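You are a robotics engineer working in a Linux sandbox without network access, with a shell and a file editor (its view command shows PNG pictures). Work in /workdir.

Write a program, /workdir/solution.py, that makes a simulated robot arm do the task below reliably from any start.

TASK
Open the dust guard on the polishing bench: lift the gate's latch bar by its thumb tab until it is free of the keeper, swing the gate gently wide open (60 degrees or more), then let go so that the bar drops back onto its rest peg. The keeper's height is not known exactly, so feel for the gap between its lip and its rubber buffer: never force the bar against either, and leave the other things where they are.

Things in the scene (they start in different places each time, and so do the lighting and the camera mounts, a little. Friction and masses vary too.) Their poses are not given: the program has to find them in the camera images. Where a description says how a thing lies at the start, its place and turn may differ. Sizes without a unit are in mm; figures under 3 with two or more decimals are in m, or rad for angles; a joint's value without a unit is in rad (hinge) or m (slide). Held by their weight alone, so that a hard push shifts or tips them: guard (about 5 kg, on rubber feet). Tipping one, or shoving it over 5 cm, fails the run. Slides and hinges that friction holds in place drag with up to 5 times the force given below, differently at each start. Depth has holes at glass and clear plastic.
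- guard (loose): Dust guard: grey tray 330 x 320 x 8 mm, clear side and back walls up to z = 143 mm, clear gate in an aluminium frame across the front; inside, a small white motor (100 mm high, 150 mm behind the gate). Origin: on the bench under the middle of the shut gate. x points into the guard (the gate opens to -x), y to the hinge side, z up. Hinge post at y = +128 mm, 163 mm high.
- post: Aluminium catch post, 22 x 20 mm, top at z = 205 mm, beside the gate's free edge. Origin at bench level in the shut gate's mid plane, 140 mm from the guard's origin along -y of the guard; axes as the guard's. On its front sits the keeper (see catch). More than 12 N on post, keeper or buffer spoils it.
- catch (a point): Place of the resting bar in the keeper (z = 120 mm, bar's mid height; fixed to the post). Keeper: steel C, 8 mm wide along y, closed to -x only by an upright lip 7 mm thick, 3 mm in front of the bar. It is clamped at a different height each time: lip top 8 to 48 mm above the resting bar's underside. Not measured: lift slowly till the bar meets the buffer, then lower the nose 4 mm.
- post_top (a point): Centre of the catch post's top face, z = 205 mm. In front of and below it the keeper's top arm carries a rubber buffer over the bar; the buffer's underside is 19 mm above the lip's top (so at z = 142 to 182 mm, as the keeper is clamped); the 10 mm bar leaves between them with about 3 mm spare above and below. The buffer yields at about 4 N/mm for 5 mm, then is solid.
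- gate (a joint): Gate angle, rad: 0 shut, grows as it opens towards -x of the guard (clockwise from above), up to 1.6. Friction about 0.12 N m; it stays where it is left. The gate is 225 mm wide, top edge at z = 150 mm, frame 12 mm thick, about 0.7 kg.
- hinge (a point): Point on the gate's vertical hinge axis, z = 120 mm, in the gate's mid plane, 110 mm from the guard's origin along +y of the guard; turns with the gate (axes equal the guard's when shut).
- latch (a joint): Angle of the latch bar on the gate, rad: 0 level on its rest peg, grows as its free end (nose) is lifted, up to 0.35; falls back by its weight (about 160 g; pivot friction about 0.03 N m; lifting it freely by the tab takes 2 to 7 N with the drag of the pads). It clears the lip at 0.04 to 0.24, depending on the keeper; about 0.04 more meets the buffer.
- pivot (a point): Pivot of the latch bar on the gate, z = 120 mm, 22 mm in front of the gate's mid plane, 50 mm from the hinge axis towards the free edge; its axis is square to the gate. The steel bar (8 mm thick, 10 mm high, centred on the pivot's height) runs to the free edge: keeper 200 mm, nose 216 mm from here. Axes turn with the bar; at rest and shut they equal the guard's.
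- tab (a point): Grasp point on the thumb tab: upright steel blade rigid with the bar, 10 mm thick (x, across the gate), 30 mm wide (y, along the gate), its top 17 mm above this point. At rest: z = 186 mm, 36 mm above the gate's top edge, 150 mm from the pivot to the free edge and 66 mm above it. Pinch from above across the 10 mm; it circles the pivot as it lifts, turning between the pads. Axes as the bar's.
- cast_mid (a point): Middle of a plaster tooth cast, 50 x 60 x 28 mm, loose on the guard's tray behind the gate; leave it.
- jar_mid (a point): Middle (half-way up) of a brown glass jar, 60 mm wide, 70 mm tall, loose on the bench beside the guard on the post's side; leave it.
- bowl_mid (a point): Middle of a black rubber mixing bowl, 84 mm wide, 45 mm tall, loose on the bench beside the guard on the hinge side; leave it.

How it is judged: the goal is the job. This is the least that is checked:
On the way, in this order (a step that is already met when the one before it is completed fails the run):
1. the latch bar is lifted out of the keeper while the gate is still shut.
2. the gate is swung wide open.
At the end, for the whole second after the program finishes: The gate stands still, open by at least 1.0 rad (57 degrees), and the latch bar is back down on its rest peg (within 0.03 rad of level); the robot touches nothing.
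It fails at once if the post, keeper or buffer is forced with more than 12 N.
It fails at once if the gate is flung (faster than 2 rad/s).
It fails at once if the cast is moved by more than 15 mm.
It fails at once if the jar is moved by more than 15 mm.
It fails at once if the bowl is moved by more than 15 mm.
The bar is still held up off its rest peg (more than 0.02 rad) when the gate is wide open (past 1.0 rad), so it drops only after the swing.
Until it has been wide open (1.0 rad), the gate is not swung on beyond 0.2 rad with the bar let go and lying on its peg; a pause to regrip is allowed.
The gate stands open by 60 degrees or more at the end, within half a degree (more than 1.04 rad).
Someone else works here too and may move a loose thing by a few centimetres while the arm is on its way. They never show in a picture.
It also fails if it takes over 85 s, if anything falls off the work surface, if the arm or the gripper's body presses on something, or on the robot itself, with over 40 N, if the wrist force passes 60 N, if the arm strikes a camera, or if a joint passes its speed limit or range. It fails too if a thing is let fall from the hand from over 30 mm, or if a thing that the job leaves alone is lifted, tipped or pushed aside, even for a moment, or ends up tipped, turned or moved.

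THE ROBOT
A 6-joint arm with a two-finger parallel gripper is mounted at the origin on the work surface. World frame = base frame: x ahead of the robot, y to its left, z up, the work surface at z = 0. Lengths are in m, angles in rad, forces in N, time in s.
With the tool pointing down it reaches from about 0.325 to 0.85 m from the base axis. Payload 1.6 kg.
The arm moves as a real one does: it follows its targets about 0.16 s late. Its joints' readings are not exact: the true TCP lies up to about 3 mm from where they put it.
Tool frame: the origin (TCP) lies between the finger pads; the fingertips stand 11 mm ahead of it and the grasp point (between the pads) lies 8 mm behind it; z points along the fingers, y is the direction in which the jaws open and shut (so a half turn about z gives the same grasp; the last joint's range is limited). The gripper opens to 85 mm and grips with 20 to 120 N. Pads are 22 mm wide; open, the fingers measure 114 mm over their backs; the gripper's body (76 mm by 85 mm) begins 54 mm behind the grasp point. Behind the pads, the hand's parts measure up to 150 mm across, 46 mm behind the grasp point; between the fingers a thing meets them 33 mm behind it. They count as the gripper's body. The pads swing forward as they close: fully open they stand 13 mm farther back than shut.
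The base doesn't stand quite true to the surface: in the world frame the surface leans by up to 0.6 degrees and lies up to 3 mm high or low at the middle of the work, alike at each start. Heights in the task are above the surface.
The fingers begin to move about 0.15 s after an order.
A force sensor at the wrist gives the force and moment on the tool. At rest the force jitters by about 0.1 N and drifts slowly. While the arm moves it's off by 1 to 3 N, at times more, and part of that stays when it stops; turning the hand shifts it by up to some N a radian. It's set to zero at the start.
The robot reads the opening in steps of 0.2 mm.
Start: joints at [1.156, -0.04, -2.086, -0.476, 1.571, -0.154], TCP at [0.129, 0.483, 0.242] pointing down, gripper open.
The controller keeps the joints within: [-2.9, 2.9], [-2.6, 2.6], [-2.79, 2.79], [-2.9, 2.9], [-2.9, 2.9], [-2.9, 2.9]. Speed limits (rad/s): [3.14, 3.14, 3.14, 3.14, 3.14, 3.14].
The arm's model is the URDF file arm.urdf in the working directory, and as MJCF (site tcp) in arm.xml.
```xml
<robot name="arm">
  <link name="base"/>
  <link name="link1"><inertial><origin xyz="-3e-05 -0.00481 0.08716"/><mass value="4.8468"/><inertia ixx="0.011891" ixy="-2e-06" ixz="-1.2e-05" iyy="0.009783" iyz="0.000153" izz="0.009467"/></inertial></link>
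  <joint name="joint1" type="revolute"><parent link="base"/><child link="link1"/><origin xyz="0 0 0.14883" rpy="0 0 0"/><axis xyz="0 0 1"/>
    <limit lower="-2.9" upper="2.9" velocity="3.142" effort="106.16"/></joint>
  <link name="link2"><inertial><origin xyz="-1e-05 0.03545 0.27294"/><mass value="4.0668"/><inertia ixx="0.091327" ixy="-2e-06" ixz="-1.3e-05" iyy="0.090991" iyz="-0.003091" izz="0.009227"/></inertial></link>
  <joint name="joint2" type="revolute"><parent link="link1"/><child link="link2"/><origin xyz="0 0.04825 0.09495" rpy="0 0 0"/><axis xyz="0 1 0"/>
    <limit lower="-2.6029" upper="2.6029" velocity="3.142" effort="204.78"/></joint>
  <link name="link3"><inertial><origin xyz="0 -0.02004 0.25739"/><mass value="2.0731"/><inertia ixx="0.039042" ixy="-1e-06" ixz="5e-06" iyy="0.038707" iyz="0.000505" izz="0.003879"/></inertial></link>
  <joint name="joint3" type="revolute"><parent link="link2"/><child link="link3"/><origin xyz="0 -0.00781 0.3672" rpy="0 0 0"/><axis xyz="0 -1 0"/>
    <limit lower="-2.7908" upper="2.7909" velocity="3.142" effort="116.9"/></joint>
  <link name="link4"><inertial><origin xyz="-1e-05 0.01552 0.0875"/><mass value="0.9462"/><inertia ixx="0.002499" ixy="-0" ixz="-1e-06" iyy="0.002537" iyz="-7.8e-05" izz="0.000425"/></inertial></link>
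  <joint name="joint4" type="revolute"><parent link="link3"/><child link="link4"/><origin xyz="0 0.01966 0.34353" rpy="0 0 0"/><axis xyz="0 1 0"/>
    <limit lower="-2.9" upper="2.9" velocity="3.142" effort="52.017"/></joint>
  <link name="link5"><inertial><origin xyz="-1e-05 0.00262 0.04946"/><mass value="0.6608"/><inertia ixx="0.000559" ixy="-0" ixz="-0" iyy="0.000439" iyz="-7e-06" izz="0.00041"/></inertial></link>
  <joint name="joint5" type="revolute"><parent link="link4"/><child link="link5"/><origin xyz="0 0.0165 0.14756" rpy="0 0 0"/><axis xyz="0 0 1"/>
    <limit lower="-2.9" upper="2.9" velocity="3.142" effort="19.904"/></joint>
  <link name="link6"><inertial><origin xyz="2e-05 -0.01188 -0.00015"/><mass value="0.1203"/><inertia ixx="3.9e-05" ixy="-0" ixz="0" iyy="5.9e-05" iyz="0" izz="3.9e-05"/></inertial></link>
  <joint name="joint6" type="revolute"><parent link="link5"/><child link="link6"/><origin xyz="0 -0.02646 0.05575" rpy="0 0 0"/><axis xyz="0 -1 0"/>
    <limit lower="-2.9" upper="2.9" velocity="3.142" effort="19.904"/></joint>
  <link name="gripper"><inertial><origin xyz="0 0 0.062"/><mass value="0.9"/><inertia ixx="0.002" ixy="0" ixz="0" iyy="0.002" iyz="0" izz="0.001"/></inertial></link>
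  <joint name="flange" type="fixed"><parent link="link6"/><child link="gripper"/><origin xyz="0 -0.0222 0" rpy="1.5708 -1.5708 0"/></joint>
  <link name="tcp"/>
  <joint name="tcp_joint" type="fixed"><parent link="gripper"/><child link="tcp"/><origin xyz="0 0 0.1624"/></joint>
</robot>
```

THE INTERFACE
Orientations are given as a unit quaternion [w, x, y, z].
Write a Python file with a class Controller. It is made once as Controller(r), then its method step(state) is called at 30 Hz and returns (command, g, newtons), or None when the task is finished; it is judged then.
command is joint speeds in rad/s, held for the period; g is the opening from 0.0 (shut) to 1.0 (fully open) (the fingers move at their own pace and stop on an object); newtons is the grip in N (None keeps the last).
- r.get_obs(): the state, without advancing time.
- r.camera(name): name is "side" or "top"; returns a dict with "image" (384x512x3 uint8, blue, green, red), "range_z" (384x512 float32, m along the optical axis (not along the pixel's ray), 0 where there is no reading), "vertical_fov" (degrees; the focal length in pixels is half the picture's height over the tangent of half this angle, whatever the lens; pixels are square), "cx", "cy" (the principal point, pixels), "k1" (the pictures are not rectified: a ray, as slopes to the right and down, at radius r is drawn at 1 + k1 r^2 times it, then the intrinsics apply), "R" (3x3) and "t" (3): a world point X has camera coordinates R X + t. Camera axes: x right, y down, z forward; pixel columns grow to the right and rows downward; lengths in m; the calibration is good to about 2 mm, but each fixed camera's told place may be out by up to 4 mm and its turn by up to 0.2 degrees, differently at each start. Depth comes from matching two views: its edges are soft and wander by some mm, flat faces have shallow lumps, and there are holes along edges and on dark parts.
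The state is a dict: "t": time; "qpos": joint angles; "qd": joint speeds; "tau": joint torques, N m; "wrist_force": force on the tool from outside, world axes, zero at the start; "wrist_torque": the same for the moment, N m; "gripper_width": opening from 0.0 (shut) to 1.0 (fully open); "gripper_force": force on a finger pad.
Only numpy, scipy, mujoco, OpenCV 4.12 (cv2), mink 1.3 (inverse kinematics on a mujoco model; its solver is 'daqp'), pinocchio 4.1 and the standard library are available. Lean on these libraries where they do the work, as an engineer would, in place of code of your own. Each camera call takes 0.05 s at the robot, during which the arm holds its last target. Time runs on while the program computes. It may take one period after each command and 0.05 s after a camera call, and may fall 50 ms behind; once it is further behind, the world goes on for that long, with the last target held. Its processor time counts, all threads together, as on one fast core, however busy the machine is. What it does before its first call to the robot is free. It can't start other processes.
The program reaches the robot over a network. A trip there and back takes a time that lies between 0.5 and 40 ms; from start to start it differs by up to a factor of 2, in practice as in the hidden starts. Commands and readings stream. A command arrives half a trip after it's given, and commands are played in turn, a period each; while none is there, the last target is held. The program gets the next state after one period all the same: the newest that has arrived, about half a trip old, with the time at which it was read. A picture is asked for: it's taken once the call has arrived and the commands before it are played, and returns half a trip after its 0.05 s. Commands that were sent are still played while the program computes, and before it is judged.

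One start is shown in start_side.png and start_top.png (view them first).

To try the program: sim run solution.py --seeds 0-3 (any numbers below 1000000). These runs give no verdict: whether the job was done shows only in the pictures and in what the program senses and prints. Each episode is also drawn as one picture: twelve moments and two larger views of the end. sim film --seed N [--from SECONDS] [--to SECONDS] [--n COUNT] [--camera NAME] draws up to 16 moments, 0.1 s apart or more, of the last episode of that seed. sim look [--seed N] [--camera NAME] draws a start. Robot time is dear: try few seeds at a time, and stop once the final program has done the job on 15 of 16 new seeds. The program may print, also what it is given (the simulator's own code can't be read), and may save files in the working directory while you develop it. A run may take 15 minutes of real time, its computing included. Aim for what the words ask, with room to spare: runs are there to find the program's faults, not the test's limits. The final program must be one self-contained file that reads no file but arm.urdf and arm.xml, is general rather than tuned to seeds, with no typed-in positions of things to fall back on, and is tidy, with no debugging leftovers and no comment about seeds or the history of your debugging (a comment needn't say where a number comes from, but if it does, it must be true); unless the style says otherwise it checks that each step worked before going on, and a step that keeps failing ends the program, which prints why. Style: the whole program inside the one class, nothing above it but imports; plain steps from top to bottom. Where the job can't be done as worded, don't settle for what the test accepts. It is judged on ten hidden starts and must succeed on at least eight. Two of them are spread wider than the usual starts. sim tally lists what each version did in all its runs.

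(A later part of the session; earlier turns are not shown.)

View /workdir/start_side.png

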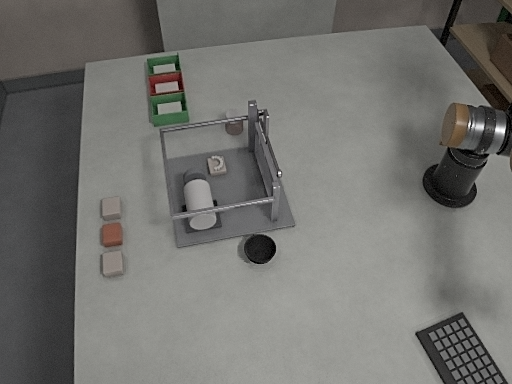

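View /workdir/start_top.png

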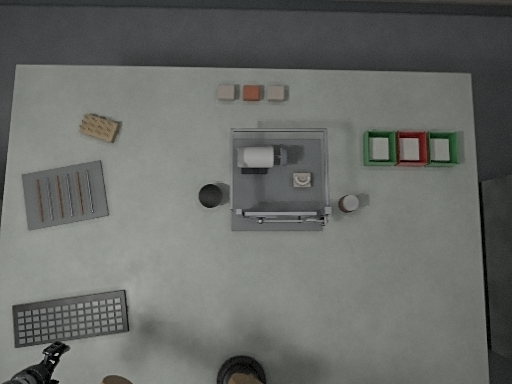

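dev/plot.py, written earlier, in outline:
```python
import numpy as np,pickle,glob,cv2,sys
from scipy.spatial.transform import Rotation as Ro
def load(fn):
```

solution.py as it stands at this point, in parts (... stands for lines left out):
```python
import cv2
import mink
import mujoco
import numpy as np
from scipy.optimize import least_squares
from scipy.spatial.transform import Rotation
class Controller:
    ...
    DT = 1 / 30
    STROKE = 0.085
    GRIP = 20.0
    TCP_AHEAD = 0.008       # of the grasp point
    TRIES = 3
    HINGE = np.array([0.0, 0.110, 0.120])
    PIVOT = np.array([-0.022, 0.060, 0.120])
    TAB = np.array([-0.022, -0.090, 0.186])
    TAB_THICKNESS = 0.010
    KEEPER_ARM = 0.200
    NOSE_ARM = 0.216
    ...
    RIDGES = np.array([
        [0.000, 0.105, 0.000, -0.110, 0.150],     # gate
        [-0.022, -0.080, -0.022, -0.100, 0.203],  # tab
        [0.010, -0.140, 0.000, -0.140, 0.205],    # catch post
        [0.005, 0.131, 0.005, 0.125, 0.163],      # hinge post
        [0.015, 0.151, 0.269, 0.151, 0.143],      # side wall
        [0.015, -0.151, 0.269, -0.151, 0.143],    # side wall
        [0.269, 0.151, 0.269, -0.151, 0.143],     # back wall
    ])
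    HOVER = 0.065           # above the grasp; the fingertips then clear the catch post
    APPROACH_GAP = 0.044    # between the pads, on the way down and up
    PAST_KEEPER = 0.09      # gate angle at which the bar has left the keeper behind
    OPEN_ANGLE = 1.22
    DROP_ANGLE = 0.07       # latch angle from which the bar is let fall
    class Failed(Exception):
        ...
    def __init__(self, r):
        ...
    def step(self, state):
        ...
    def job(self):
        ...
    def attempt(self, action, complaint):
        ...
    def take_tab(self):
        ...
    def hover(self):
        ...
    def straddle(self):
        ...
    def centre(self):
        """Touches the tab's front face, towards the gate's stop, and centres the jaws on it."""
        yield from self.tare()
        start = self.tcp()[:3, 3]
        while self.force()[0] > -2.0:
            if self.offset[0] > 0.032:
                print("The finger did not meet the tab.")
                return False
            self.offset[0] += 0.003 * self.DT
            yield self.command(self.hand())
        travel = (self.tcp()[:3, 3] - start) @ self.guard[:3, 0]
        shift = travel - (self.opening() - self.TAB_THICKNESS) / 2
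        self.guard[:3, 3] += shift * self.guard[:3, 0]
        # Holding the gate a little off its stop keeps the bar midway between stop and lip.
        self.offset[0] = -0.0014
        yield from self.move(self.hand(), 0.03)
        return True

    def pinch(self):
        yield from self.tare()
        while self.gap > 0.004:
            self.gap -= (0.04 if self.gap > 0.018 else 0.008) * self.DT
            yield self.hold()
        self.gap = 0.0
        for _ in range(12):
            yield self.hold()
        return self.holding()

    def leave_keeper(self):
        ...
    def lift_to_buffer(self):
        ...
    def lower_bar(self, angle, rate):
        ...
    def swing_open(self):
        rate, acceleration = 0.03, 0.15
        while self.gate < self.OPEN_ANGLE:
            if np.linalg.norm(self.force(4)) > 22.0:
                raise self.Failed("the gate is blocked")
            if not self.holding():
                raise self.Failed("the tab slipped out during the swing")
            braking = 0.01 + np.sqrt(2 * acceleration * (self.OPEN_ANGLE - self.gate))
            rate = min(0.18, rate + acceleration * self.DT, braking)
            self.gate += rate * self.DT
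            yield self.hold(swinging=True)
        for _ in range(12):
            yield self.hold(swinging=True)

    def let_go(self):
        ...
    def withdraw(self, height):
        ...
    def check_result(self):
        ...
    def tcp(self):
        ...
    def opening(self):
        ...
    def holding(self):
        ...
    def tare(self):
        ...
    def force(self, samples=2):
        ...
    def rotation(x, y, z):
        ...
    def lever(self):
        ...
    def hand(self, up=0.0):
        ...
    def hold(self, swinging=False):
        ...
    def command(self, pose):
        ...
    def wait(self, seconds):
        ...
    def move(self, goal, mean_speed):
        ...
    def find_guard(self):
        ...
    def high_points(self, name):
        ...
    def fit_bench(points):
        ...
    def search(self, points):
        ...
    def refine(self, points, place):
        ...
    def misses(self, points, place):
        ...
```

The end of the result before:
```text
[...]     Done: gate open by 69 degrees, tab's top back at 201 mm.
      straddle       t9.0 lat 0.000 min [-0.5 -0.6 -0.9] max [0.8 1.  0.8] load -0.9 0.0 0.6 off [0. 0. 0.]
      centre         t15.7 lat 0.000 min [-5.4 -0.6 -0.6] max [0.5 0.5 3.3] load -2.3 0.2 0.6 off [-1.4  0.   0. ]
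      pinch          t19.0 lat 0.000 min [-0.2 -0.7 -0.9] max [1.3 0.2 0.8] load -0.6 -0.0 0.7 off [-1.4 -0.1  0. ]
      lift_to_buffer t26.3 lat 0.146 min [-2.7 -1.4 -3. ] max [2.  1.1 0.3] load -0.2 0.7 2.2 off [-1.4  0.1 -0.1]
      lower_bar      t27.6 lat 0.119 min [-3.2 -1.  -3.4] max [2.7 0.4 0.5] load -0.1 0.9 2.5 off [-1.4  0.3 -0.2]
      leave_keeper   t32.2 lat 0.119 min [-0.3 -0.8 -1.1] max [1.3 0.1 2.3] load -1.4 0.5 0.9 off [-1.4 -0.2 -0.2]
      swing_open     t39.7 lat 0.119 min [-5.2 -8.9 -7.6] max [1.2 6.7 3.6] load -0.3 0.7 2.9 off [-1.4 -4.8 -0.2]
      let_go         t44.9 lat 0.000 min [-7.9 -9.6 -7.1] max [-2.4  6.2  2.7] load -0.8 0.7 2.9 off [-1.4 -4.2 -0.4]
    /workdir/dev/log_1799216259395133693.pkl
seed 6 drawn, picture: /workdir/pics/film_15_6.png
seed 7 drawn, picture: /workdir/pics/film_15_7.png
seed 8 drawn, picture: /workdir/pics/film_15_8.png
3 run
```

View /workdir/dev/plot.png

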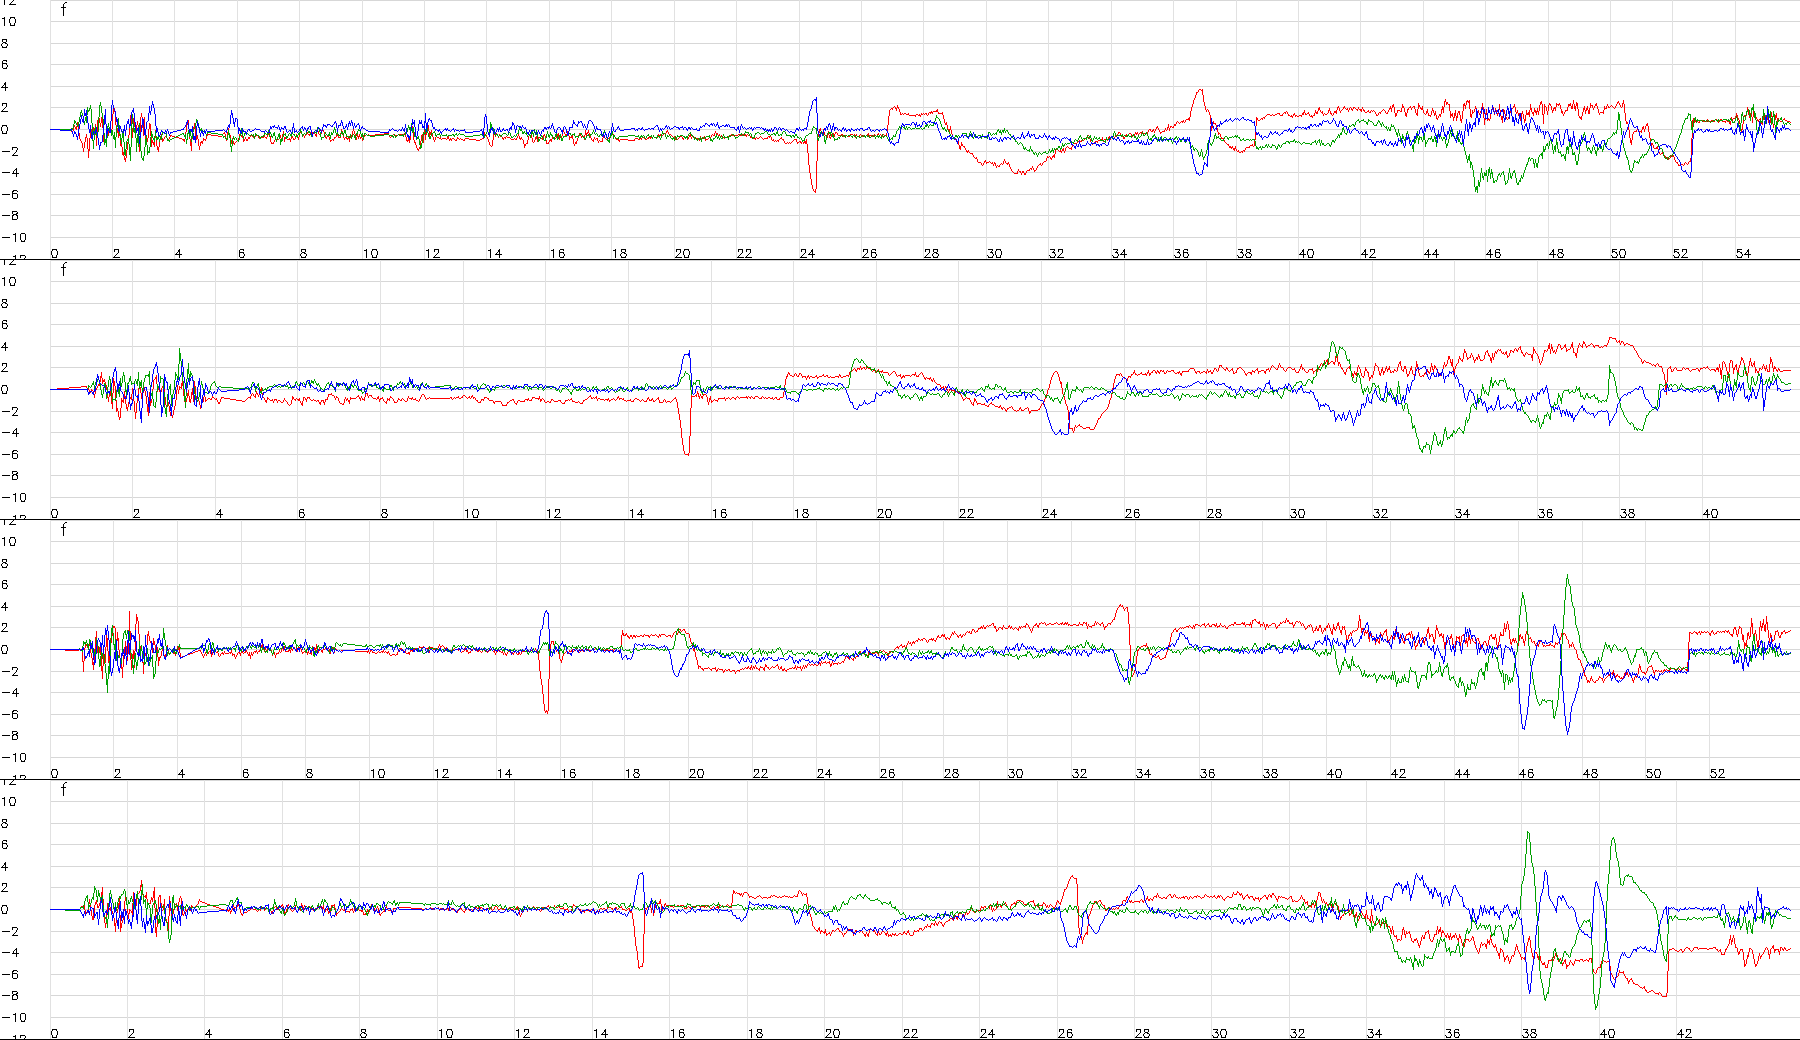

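```bash
cd /workdir; python3 - <<'E'
s=open('solution.py').read()
s=s.replace("self.force()[0] > -2.0","self.force()[0] > -2.5")
s=s.replace('''        while self.gap > 0.004:
''','''        while self.gap > 0.004:
            if abs(self.force()[0]) > 6.0:
                print("The jaws are not centred on the tab.")
                self.gap = self.APPROACH_GAP
                return False
''')
open('solution.py','w').write(s)
E
sim run solution.py --seeds 100-107
```

```text
seed 100: ran (56.25 s, 0.69 s of it while the program computed)
  peaks (forces smoothed over 0.04 s; joint_speed as a share of its limit): {'wrist_N': 6.47, 'joint_speed': 0.34}
  printed:
    Done: gate open by 70 degrees, tab's top back at 199 mm.
seed 101: ran (48.09 s, 0.93 s of it while the program computed)
  peaks (forces smoothed over 0.04 s; joint_speed as a share of its limit): {'wrist_N': 6.42, 'joint_speed': 0.39}
  printed:
    Done: gate open by 69 degrees, tab's top back at 198 mm.
seed 102: ran (53.47 s, 0.71 s of it while the program computed)
  peaks (forces smoothed over 0.04 s; joint_speed as a share of its limit): {'wrist_N': 7.94, 'joint_speed': 0.38}
  printed:
    Done: gate open by 69 degrees, tab's top back at 199 mm.
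seed 103: ran (46.5 s, 0.84 s of it while the program computed)
  peaks (forces smoothed over 0.04 s; joint_speed as a share of its limit): {'wrist_N': 10.72, 'joint_speed': 0.42}
  printed:
    Done: gate open by 72 degrees, tab's top back at 195 mm.
seed 104: ran (48.18 s, 0.7 s of it while the program computed)
  peaks (forces smoothed over 0.04 s; joint_speed as a share of its limit): {'wrist_N': 11.57, 'joint_speed': 0.34}
  printed:
    Done: gate open by 70 degrees, tab's top back at 200 mm.
seed 105: ran (47.75 s, 0.42 s of it while the program computed)
  peaks (forces smoothed over 0.04 s; joint_speed as a share of its limit): {'wrist_N': 16.71, 'joint_speed': 0.28}
  printed:
    Done: gate open by 71 degrees, tab's top back at 196 mm.
seed 106: ran (52.21 s, 0.98 s of it while the program computed)
  peaks (forces smoothed over 0.04 s; joint_speed as a share of its limit): {'wrist_N': 6.36, 'joint_speed': 0.35}
  printed:
    Done: gate open by 72 degrees, tab's top back at 198 mm.
seed 107: ran (46.41 s, 0.7 s of it while the program computed)
  peaks (forces smoothed over 0.04 s; joint_speed as a share of its limit): {'wrist_N': 7.47, 'joint_speed': 0.37}
  printed:
    Done: gate open by 71 degrees, tab's top back at 200 mm.
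seed 100 drawn, picture: /workdir/pics/film_23_100.png
seed 101 drawn, picture: /workdir/pics/film_23_101.png
seed 102 drawn, picture: /workdir/pics/film_23_102.png
seed 103 drawn, picture: /workdir/pics/film_23_103.png
seed 104 drawn, picture: /workdir/pics/film_23_104.png
seed 105 drawn, picture: /workdir/pics/film_23_105.png
seed 106 drawn, picture: /workdir/pics/film_23_106.png
seed 107 drawn, picture: /workdir/pics/film_23_107.png
8 run
```

```bash
cd /workdir; rm dev/log_*; sh dev/mk.sh; sim run dev/logged.py --seeds 105; python3 dev/plot.py
```

View /workdir/dev/plot.png

View /workdir/pics/film_23_105.png

```text
seed 105: ran (48.24 s, 0.85 s of it while the program computed)
  peaks (forces smoothed over 0.04 s; joint_speed as a share of its limit): {'wrist_N': 17.01, 'joint_speed': 0.28}
  printed:
       fit 0.0 [ 641.    95.1 -265.2]   fit 0.0 [ 633.6   96.4 -264.6] moved inf
       fit 3.8 [ 641.2   94.9 -264.9]   fit 3.8 [ 633.4   96.4 -265. ] moved 0.1
       fit 8.7 [ 641.3   95.1 -265.4]   fit 8.7 [ 633.4   96.7 -265.3] moved 0.2
    Done: gate open by 71 degrees, tab's top back at 197 mm.
      straddle       t8.7 lat 0.000 min [-0.5 -0.7 -0.6] max [0.8 0.8 0.5] load -0.4 0.0 0.4 off [0. 0. 0.]
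      centre         t15.2 lat 0.000 min [-6.6 -1.4 -0.4] max [0.5 0.4 3.8] load -2.5 0.0 0.5 off [-1.4  0.   0. ]
      pinch          t18.5 lat 0.000 min [-0.4 -0.4 -0.9] max [1.7 0.2 1.2] load -0.8 -0.0 0.7 off [-1.4 -0.1  0.1]
      lift_to_buffer t27.3 lat 0.177 min [-2.8 -1.5 -4.4] max [2.2 2.1 0.9] load -0.7 1.3 3.5 off [-1.4  0.9 -0.5]
      lower_bar      t28.6 lat 0.151 min [-4.  -3.6 -6.1] max [ 3.2 -1.1  0.2] load 0.9 1.5 4.9 off [-1.5  0.5 -0.3]
      leave_keeper   t33.3 lat 0.151 min [ 0.4 -2.1 -3.7] max [1.9 3.  0.1] load 0.8 1.4 1.9 off [-1.5  0.9 -0.3]
      swing_open     t40.7 lat 0.151 min [  0.8  -5.1 -11.1] max [ 7.8 13.4  0.7] load 0.4 1.6 2.7 off [-1.5  2.2 -0.3]
      let_go         t46.5 lat 0.000 min [  1.4 -10.3  -5.2] max [6.5 5.7 5. ] load -1.0 -0.2 1.7 off [-1.5  1.9 -0.1]
    /workdir/dev/log_1799216559940679375.pkl
seed 105 drawn, picture: /workdir/pics/film_24_105.png
1 run
```

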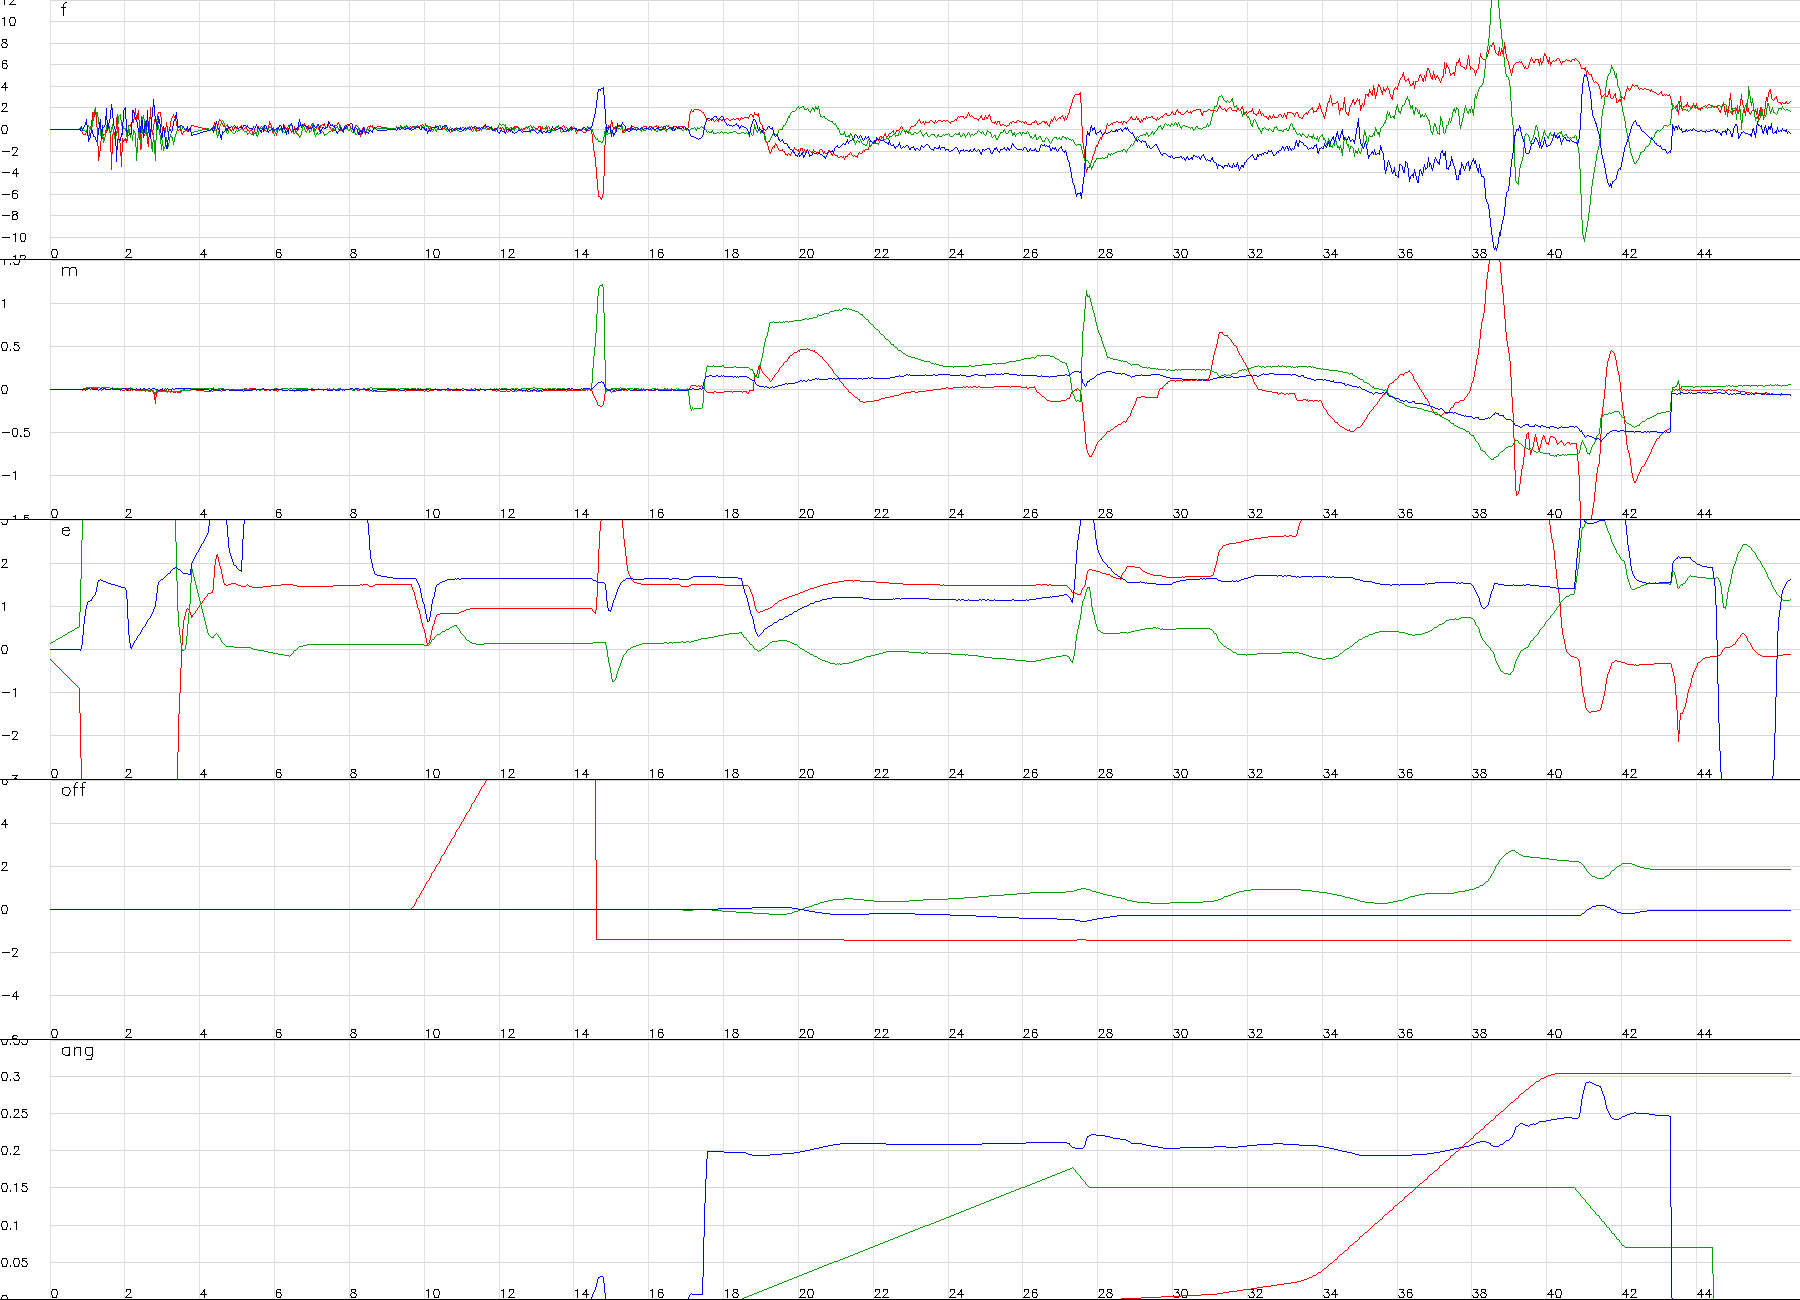

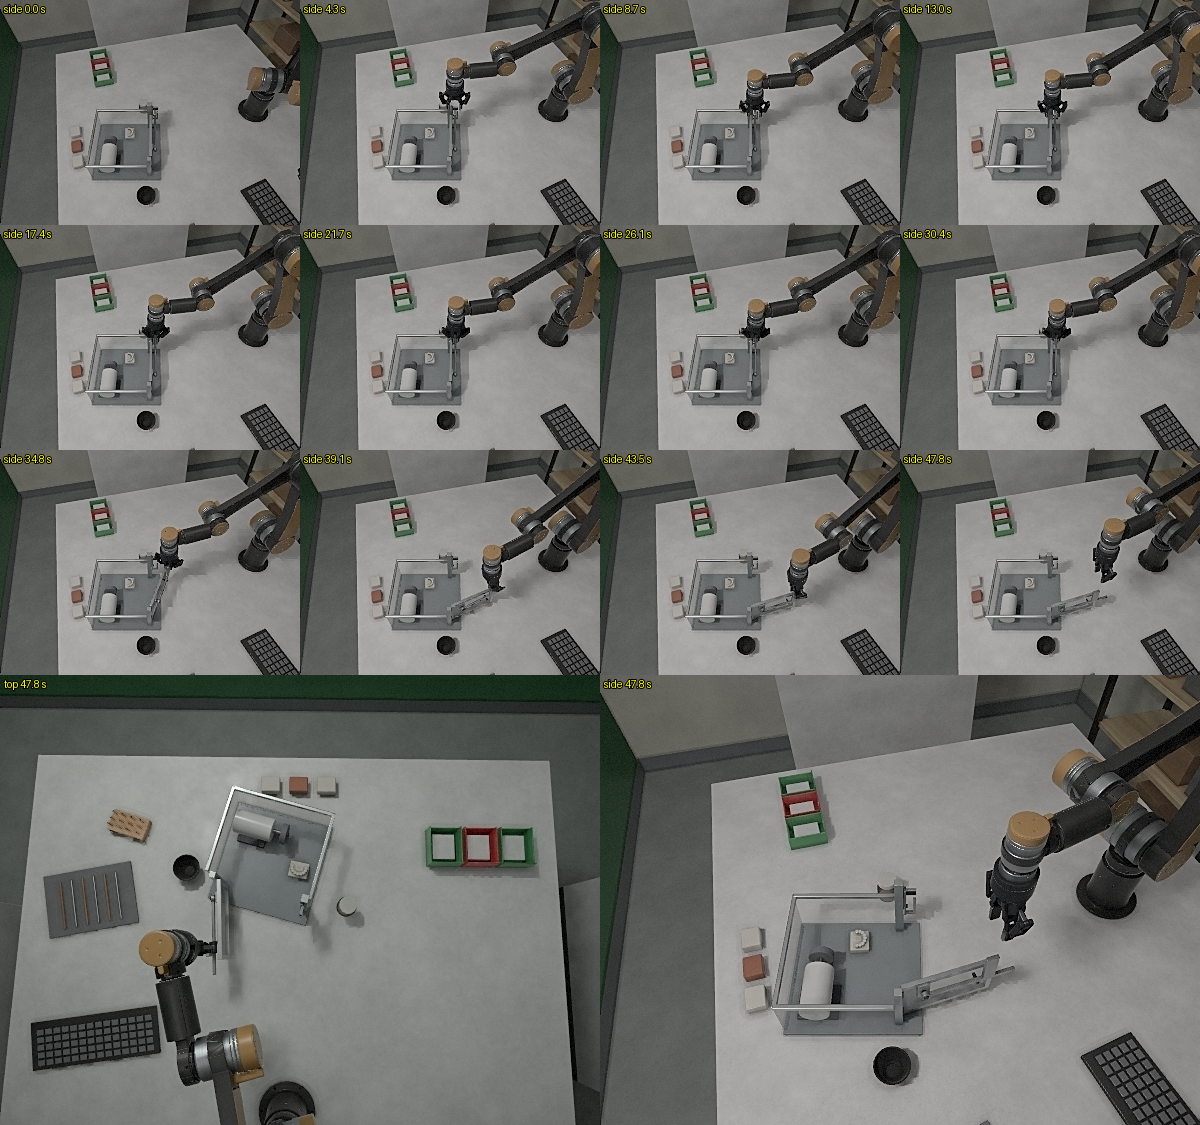

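```bash
cd /workdir; sed -i 's/self.force(4)) > 22.0/self.force(4)) > 30.0/; s/rate = min(0.18,/rate = min(0.13,/' solution.py; sim run solution.py --seeds 200-207 | grep -v drawn
```

```bash
cd /workdir; sim run solution.py --seeds 208-215 | grep -v drawn; python3 - <<'E'
import cv2,glob,numpy as np
ims=[cv2.resize(cv2.imread(glob.glob('pics/film_*_%d.png'%s)[0])[675:],(900,338),interpolation=cv2.INTER_AREA) for s in range(200,216)]
for k in(0,1): cv2.imwrite('dev/end%d.png'%k,np.vstack([np.hstack(ims[8*k+2*i:8*k+2*i+2]) for i in range(4)]))
E
sim tally
```

```text
seed 200: ran (47.68 s, 0.94 s of it while the program computed)
  peaks (forces smoothed over 0.04 s; joint_speed as a share of its limit): {'wrist_N': 7.19, 'joint_speed': 0.38}
  printed:
    Done: gate open by 72 degrees, tab's top back at 199 mm.
seed 201: ran (46.29 s, 1.03 s of it while the program computed)
  peaks (forces smoothed over 0.04 s; joint_speed as a share of its limit): {'wrist_N': 6.7, 'joint_speed': 0.33}
  printed:
    Done: gate open by 71 degrees, tab's top back at 199 mm.
seed 202: ran (46.51 s, 0.88 s of it while the program computed)
  peaks (forces smoothed over 0.04 s; joint_speed as a share of its limit): {'wrist_N': 6.24, 'joint_speed': 0.41}
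  printed:
    Done: gate open by 70 degrees, tab's top back at 197 mm.
seed 203: ran (51.91 s, 0.97 s of it while the program computed)
  peaks (forces smoothed over 0.04 s; joint_speed as a share of its limit): {'wrist_N': 14.24, 'joint_speed': 0.28}
  printed:
    Done: gate open by 71 degrees, tab's top back at 200 mm.
seed 204: ran (51.62 s, 0.79 s of it while the program computed)
  peaks (forces smoothed over 0.04 s; joint_speed as a share of its limit): {'wrist_N': 6.54, 'joint_speed': 0.32}
  printed:
    Done: gate open by 71 degrees, tab's top back at 200 mm.
seed 205: ran (50.71 s, 0.47 s of it while the program computed)
  peaks (forces smoothed over 0.04 s; joint_speed as a share of its limit): {'wrist_N': 18.95, 'joint_speed': 0.3}
  printed:
    Done: gate open by 71 degrees, tab's top back at 200 mm.
seed 206: ran (56.02 s, 0.61 s of it while the program computed)
  peaks (forces smoothed over 0.04 s; joint_speed as a share of its limit): {'wrist_N': 5.99, 'joint_speed': 0.35}
  printed:
    Done: gate open by 71 degrees, tab's top back at 199 mm.
seed 207: ran (45.35 s, 0.58 s of it while the program computed)
  peaks (forces smoothed over 0.04 s; joint_speed as a share of its limit): {'wrist_N': 6.82, 'joint_speed': 0.34}
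  printed:
    Done: gate open by 70 degrees, tab's top back at 197 mm.
8 run
```

```text
seed 208: ran (54.28 s, 0.47 s of it while the program computed)
  peaks (forces smoothed over 0.04 s; joint_speed as a share of its limit): {'wrist_N': 6.75, 'joint_speed': 0.39}
  printed:
    Done: gate open by 69 degrees, tab's top back at 199 mm.
seed 209: ran (54.19 s, 0.8 s of it while the program computed)
  peaks (forces smoothed over 0.04 s; joint_speed as a share of its limit): {'wrist_N': 9.69, 'joint_speed': 0.32}
  printed:
    Done: gate open by 71 degrees, tab's top back at 201 mm.
seed 210: ran (54.68 s, 0.68 s of it while the program computed)
  peaks (forces smoothed over 0.04 s; joint_speed as a share of its limit): {'wrist_N': 9.76, 'joint_speed': 0.34}
  printed:
    Done: gate open by 71 degrees, tab's top back at 200 mm.
seed 211: ran (56.31 s, 0.72 s of it while the program computed)
  peaks (forces smoothed over 0.04 s; joint_speed as a share of its limit): {'wrist_N': 7.03, 'joint_speed': 0.38}
  printed:
    Done: gate open by 71 degrees, tab's top back at 198 mm.
seed 212: ran (51.45 s, 0.49 s of it while the program computed)
  peaks (forces smoothed over 0.04 s; joint_speed as a share of its limit): {'wrist_N': 5.57, 'joint_speed': 0.35}
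  printed:
    Done: gate open by 71 degrees, tab's top back at 201 mm.
seed 213: ran (51.08 s, 0.72 s of it while the program computed)
  peaks (forces smoothed over 0.04 s; joint_speed as a share of its limit): {'wrist_N': 12.44, 'joint_speed': 0.29}
  printed:
    Done: gate open by 70 degrees, tab's top back at 200 mm.
seed 214: ran (46.43 s, 0.64 s of it while the program computed)
  peaks (forces smoothed over 0.04 s; joint_speed as a share of its limit): {'wrist_N': 12.69, 'joint_speed': 0.33}
  printed:
    Done: gate open by 72 degrees, tab's top back at 200 mm.
seed 215: ran (56.96 s, 0.66 s of it while the program computed)
  peaks (forces smoothed over 0.04 s; joint_speed as a share of its limit): {'wrist_N': 6.57, 'joint_speed': 0.35}
  printed:
    Done: gate open by 71 degrees, tab's top back at 198 mm.
8 run
version 1, dev/grab.py: 4 runs, on seeds 0-3; peak wrist force 0 N, highest fall 0 mm, largest shift of a thing to be left alone 0 mm
version 2, dev/logged.py: 1 runs, on seeds 0; peak wrist force 11 N, highest fall 0 mm, largest shift of a thing to be left alone 0 mm
version 3, dev/logged.py: 4 runs, on seeds 1-4; peak wrist force 11 N, highest fall 0 mm, largest shift of a thing to be left alone 0 mm
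version 4, dev/gap.py: 2 runs, on seeds 1,4; peak wrist force 9 N, highest fall 0 mm, largest shift of a thing to be left alone 0 mm
version 5, dev/moved.py: 1 runs, on seeds 5; peak wrist force 6 N, highest fall 0 mm, largest shift of a thing to be left alone 0 mm
version 6, dev/logged.py: 3 runs, on seeds 6-8; peak wrist force 10 N, highest fall 0 mm, largest shift of a thing to be left alone 0 mm
version 7, solution.py: 8 runs, on seeds 100-107; peak wrist force 17 N, highest fall 0 mm, largest shift of a thing to be left alone 0 mm
version 8, dev/logged.py: 1 runs, on seeds 105; peak wrist force 17 N, highest fall 0 mm, largest shift of a thing to be left alone 0 mm
version 9, solution.py as it stands: 16 runs, on seeds 200-215; peak wrist force 19 N, highest fall 0 mm, largest shift of a thing to be left alone 0 mm
```

```bash
cd /workdir; rm dev/log_*; sh dev/mk.sh; sim run dev/logged.py --seeds 203,205 | grep -v -e drawn -e fit; python3 - <<'E'
import sys,glob;sys.path.insert(0,'dev');from plot import *
for f in glob.glob('dev/log_*'):
    D=load(f);n=np.linalg.norm(D['f'],axis=1);g=np.array([l['gate'] for l in D['L']]);i=n.argmax();print('peak',n[i].round(1),'at gate',g[i].round(2),'| max while gate<0.2:',n[g<.2].max().round(1))
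E
```

View /workdir/dev/end0.png

View /workdir/dev/end1.png

```text
seed 203: ran (51.48 s, 0.52 s of it while the program computed)
  peaks (forces smoothed over 0.04 s; joint_speed as a share of its limit): {'wrist_N': 13.58, 'joint_speed': 0.28}
  printed:
    Done: gate open by 71 degrees, tab's top back at 201 mm.
      straddle       t8.3 lat 0.000 min [-1.3 -0.6 -0.7] max [0.5 0.6 0.7] load -0.6 0.0 0.6 off [0. 0. 0.]
      centre         t15.7 lat 0.000 min [-5.8 -2.  -0.8] max [0.8 1.1 3.6] load -2.1 0.0 0.6 off [-1.4  0.   0. ]
      pinch          t19.0 lat 0.000 min [-0.8 -0.6 -0.4] max [1.  0.4 1.1] load -0.7 -0.1 0.2 off [-1.4 -0.1  0. ]
      lift_to_buffer t28.4 lat 0.189 min [-1.6 -1.9 -4.4] max [1.6 1.9 1.4] load -1.0 1.4 3.4 off [-1.4  0.9 -0.5]
      lower_bar      t29.7 lat 0.162 min [-3.7 -4.7 -5.4] max [ 2.3 -1.1  3.1] load -0.2 0.3 4.8 off [-1.4  0.3 -0.1]
      leave_keeper   t34.3 lat 0.162 min [-0.  -2.5 -4.1] max [1.7 5.7 0. ] load 0.0 1.3 1.8 off [-1.4  0.5 -0.1]
      swing_open     t43.9 lat 0.162 min [ -0.1  -7.2 -10.3] max [2.5 8.6 1.7] load -0.6 1.2 3.2 off [-1.4  1.8 -0.1]
      let_go         t49.8 lat 0.000 min [-2.7 -5.6 -3.7] max [1.6 1.3 2.4] load -1.0 0.2 2.9 off [-1.4  1.5  0.1]
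    /workdir/dev/log_1799217041405048407.pkl
seed 205: ran (50.8 s, 0.53 s of it while the program computed)
  peaks (forces smoothed over 0.04 s; joint_speed as a share of its limit): {'wrist_N': 18.1, 'joint_speed': 0.3}
  printed:
    Done: gate open by 71 degrees, tab's top back at 201 mm.
      straddle       t9.1 lat 0.000 min [-0.8 -0.8 -0.7] max [0.5 0.5 1.1] load -0.7 -0.1 0.5 off [0. 0. 0.]
      centre         t15.8 lat 0.000 min [-5.6 -0.5 -1.1] max [0.4 0.7 2.7] load -1.9 0.4 0.7 off [-1.4  0.   0. ]
      pinch          t19.1 lat 0.000 min [-0.2 -0.4 -1.3] max [2.3 0.3 0.4] load -0.3 0.0 1.0 off [-1.4 -0.1  0. ]
      lift_to_buffer t27.9 lat 0.177 min [-2.5 -1.  -3.9] max [3.1 1.3 0.9] load -0.6 0.7 2.9 off [-1.4  0.2 -0.1]
      lower_bar      t29.2 lat 0.150 min [-3.3 -1.2 -5.1] max [ 3.8  0.7 -0.3] load 0.5 2.3 3.9 off [-1.4  0.6 -0.3]
      leave_keeper   t33.9 lat 0.150 min [-2.7 -1.8 -0.8] max [3.4 1.4 1.3] load -0.3 0.2 0.6 off [-1.4 -0.6 -0.3]
      swing_open     t43.4 lat 0.150 min [ 1.9 -4.  -9.3] max [ 6.2 10.2  1.1] load -0.9 1.2 2.4 off [-1.4  1.5 -0.3]
      let_go         t49.2 lat 0.000 min [ -1.  -17.3  -5. ] max [5.5 2.8 9.5] load -0.5 0.4 3.2 off [-1.4  0.5  0.3]
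    /workdir/dev/log_1799217040916172036.pkl
2 run
peak 19.8 at gate 1.22 | max while gate<0.2: 7.1
peak 13.6 at gate 0.79 | max while gate<0.2: 7.4
```

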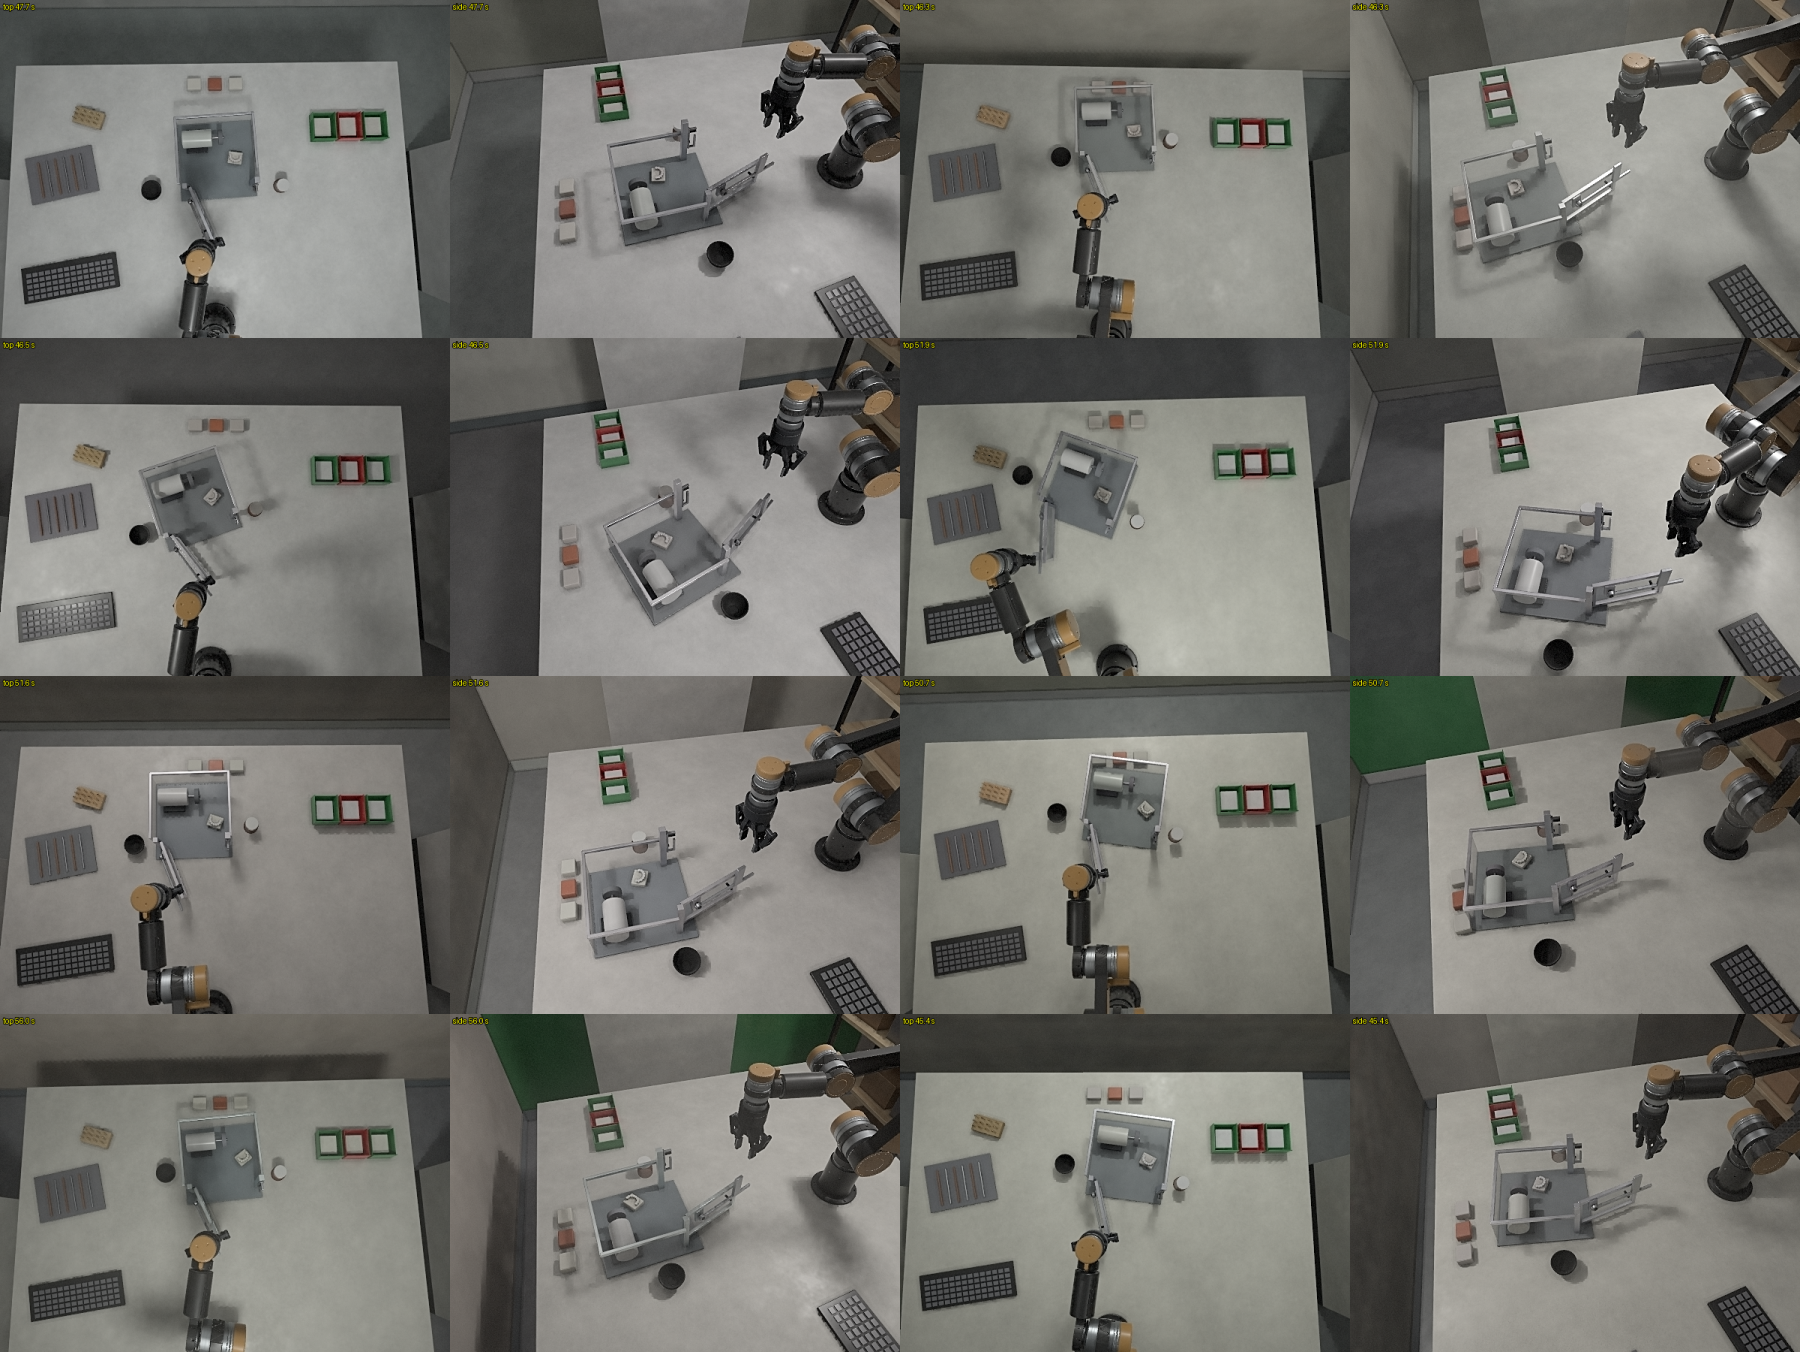

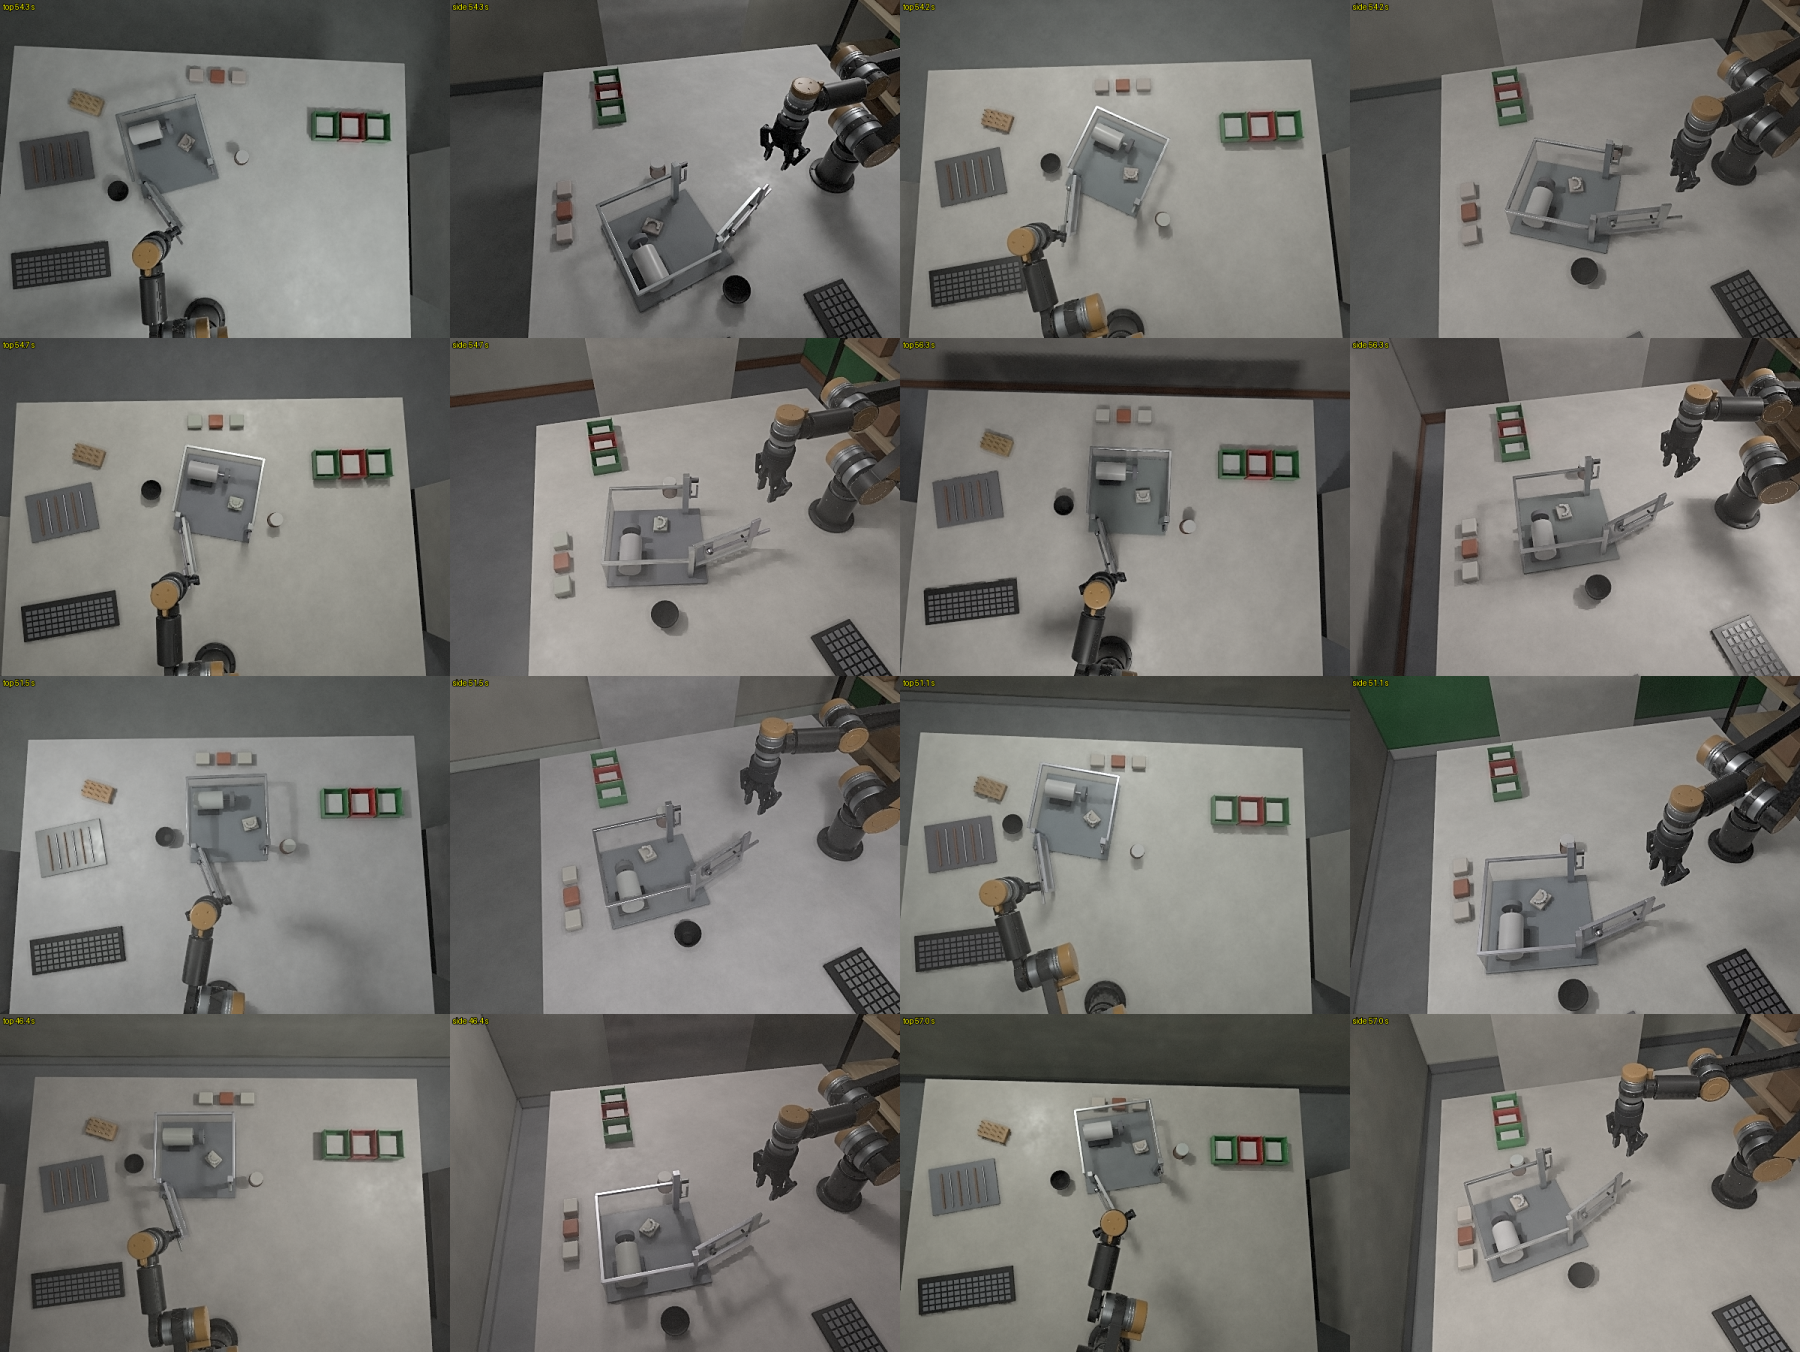

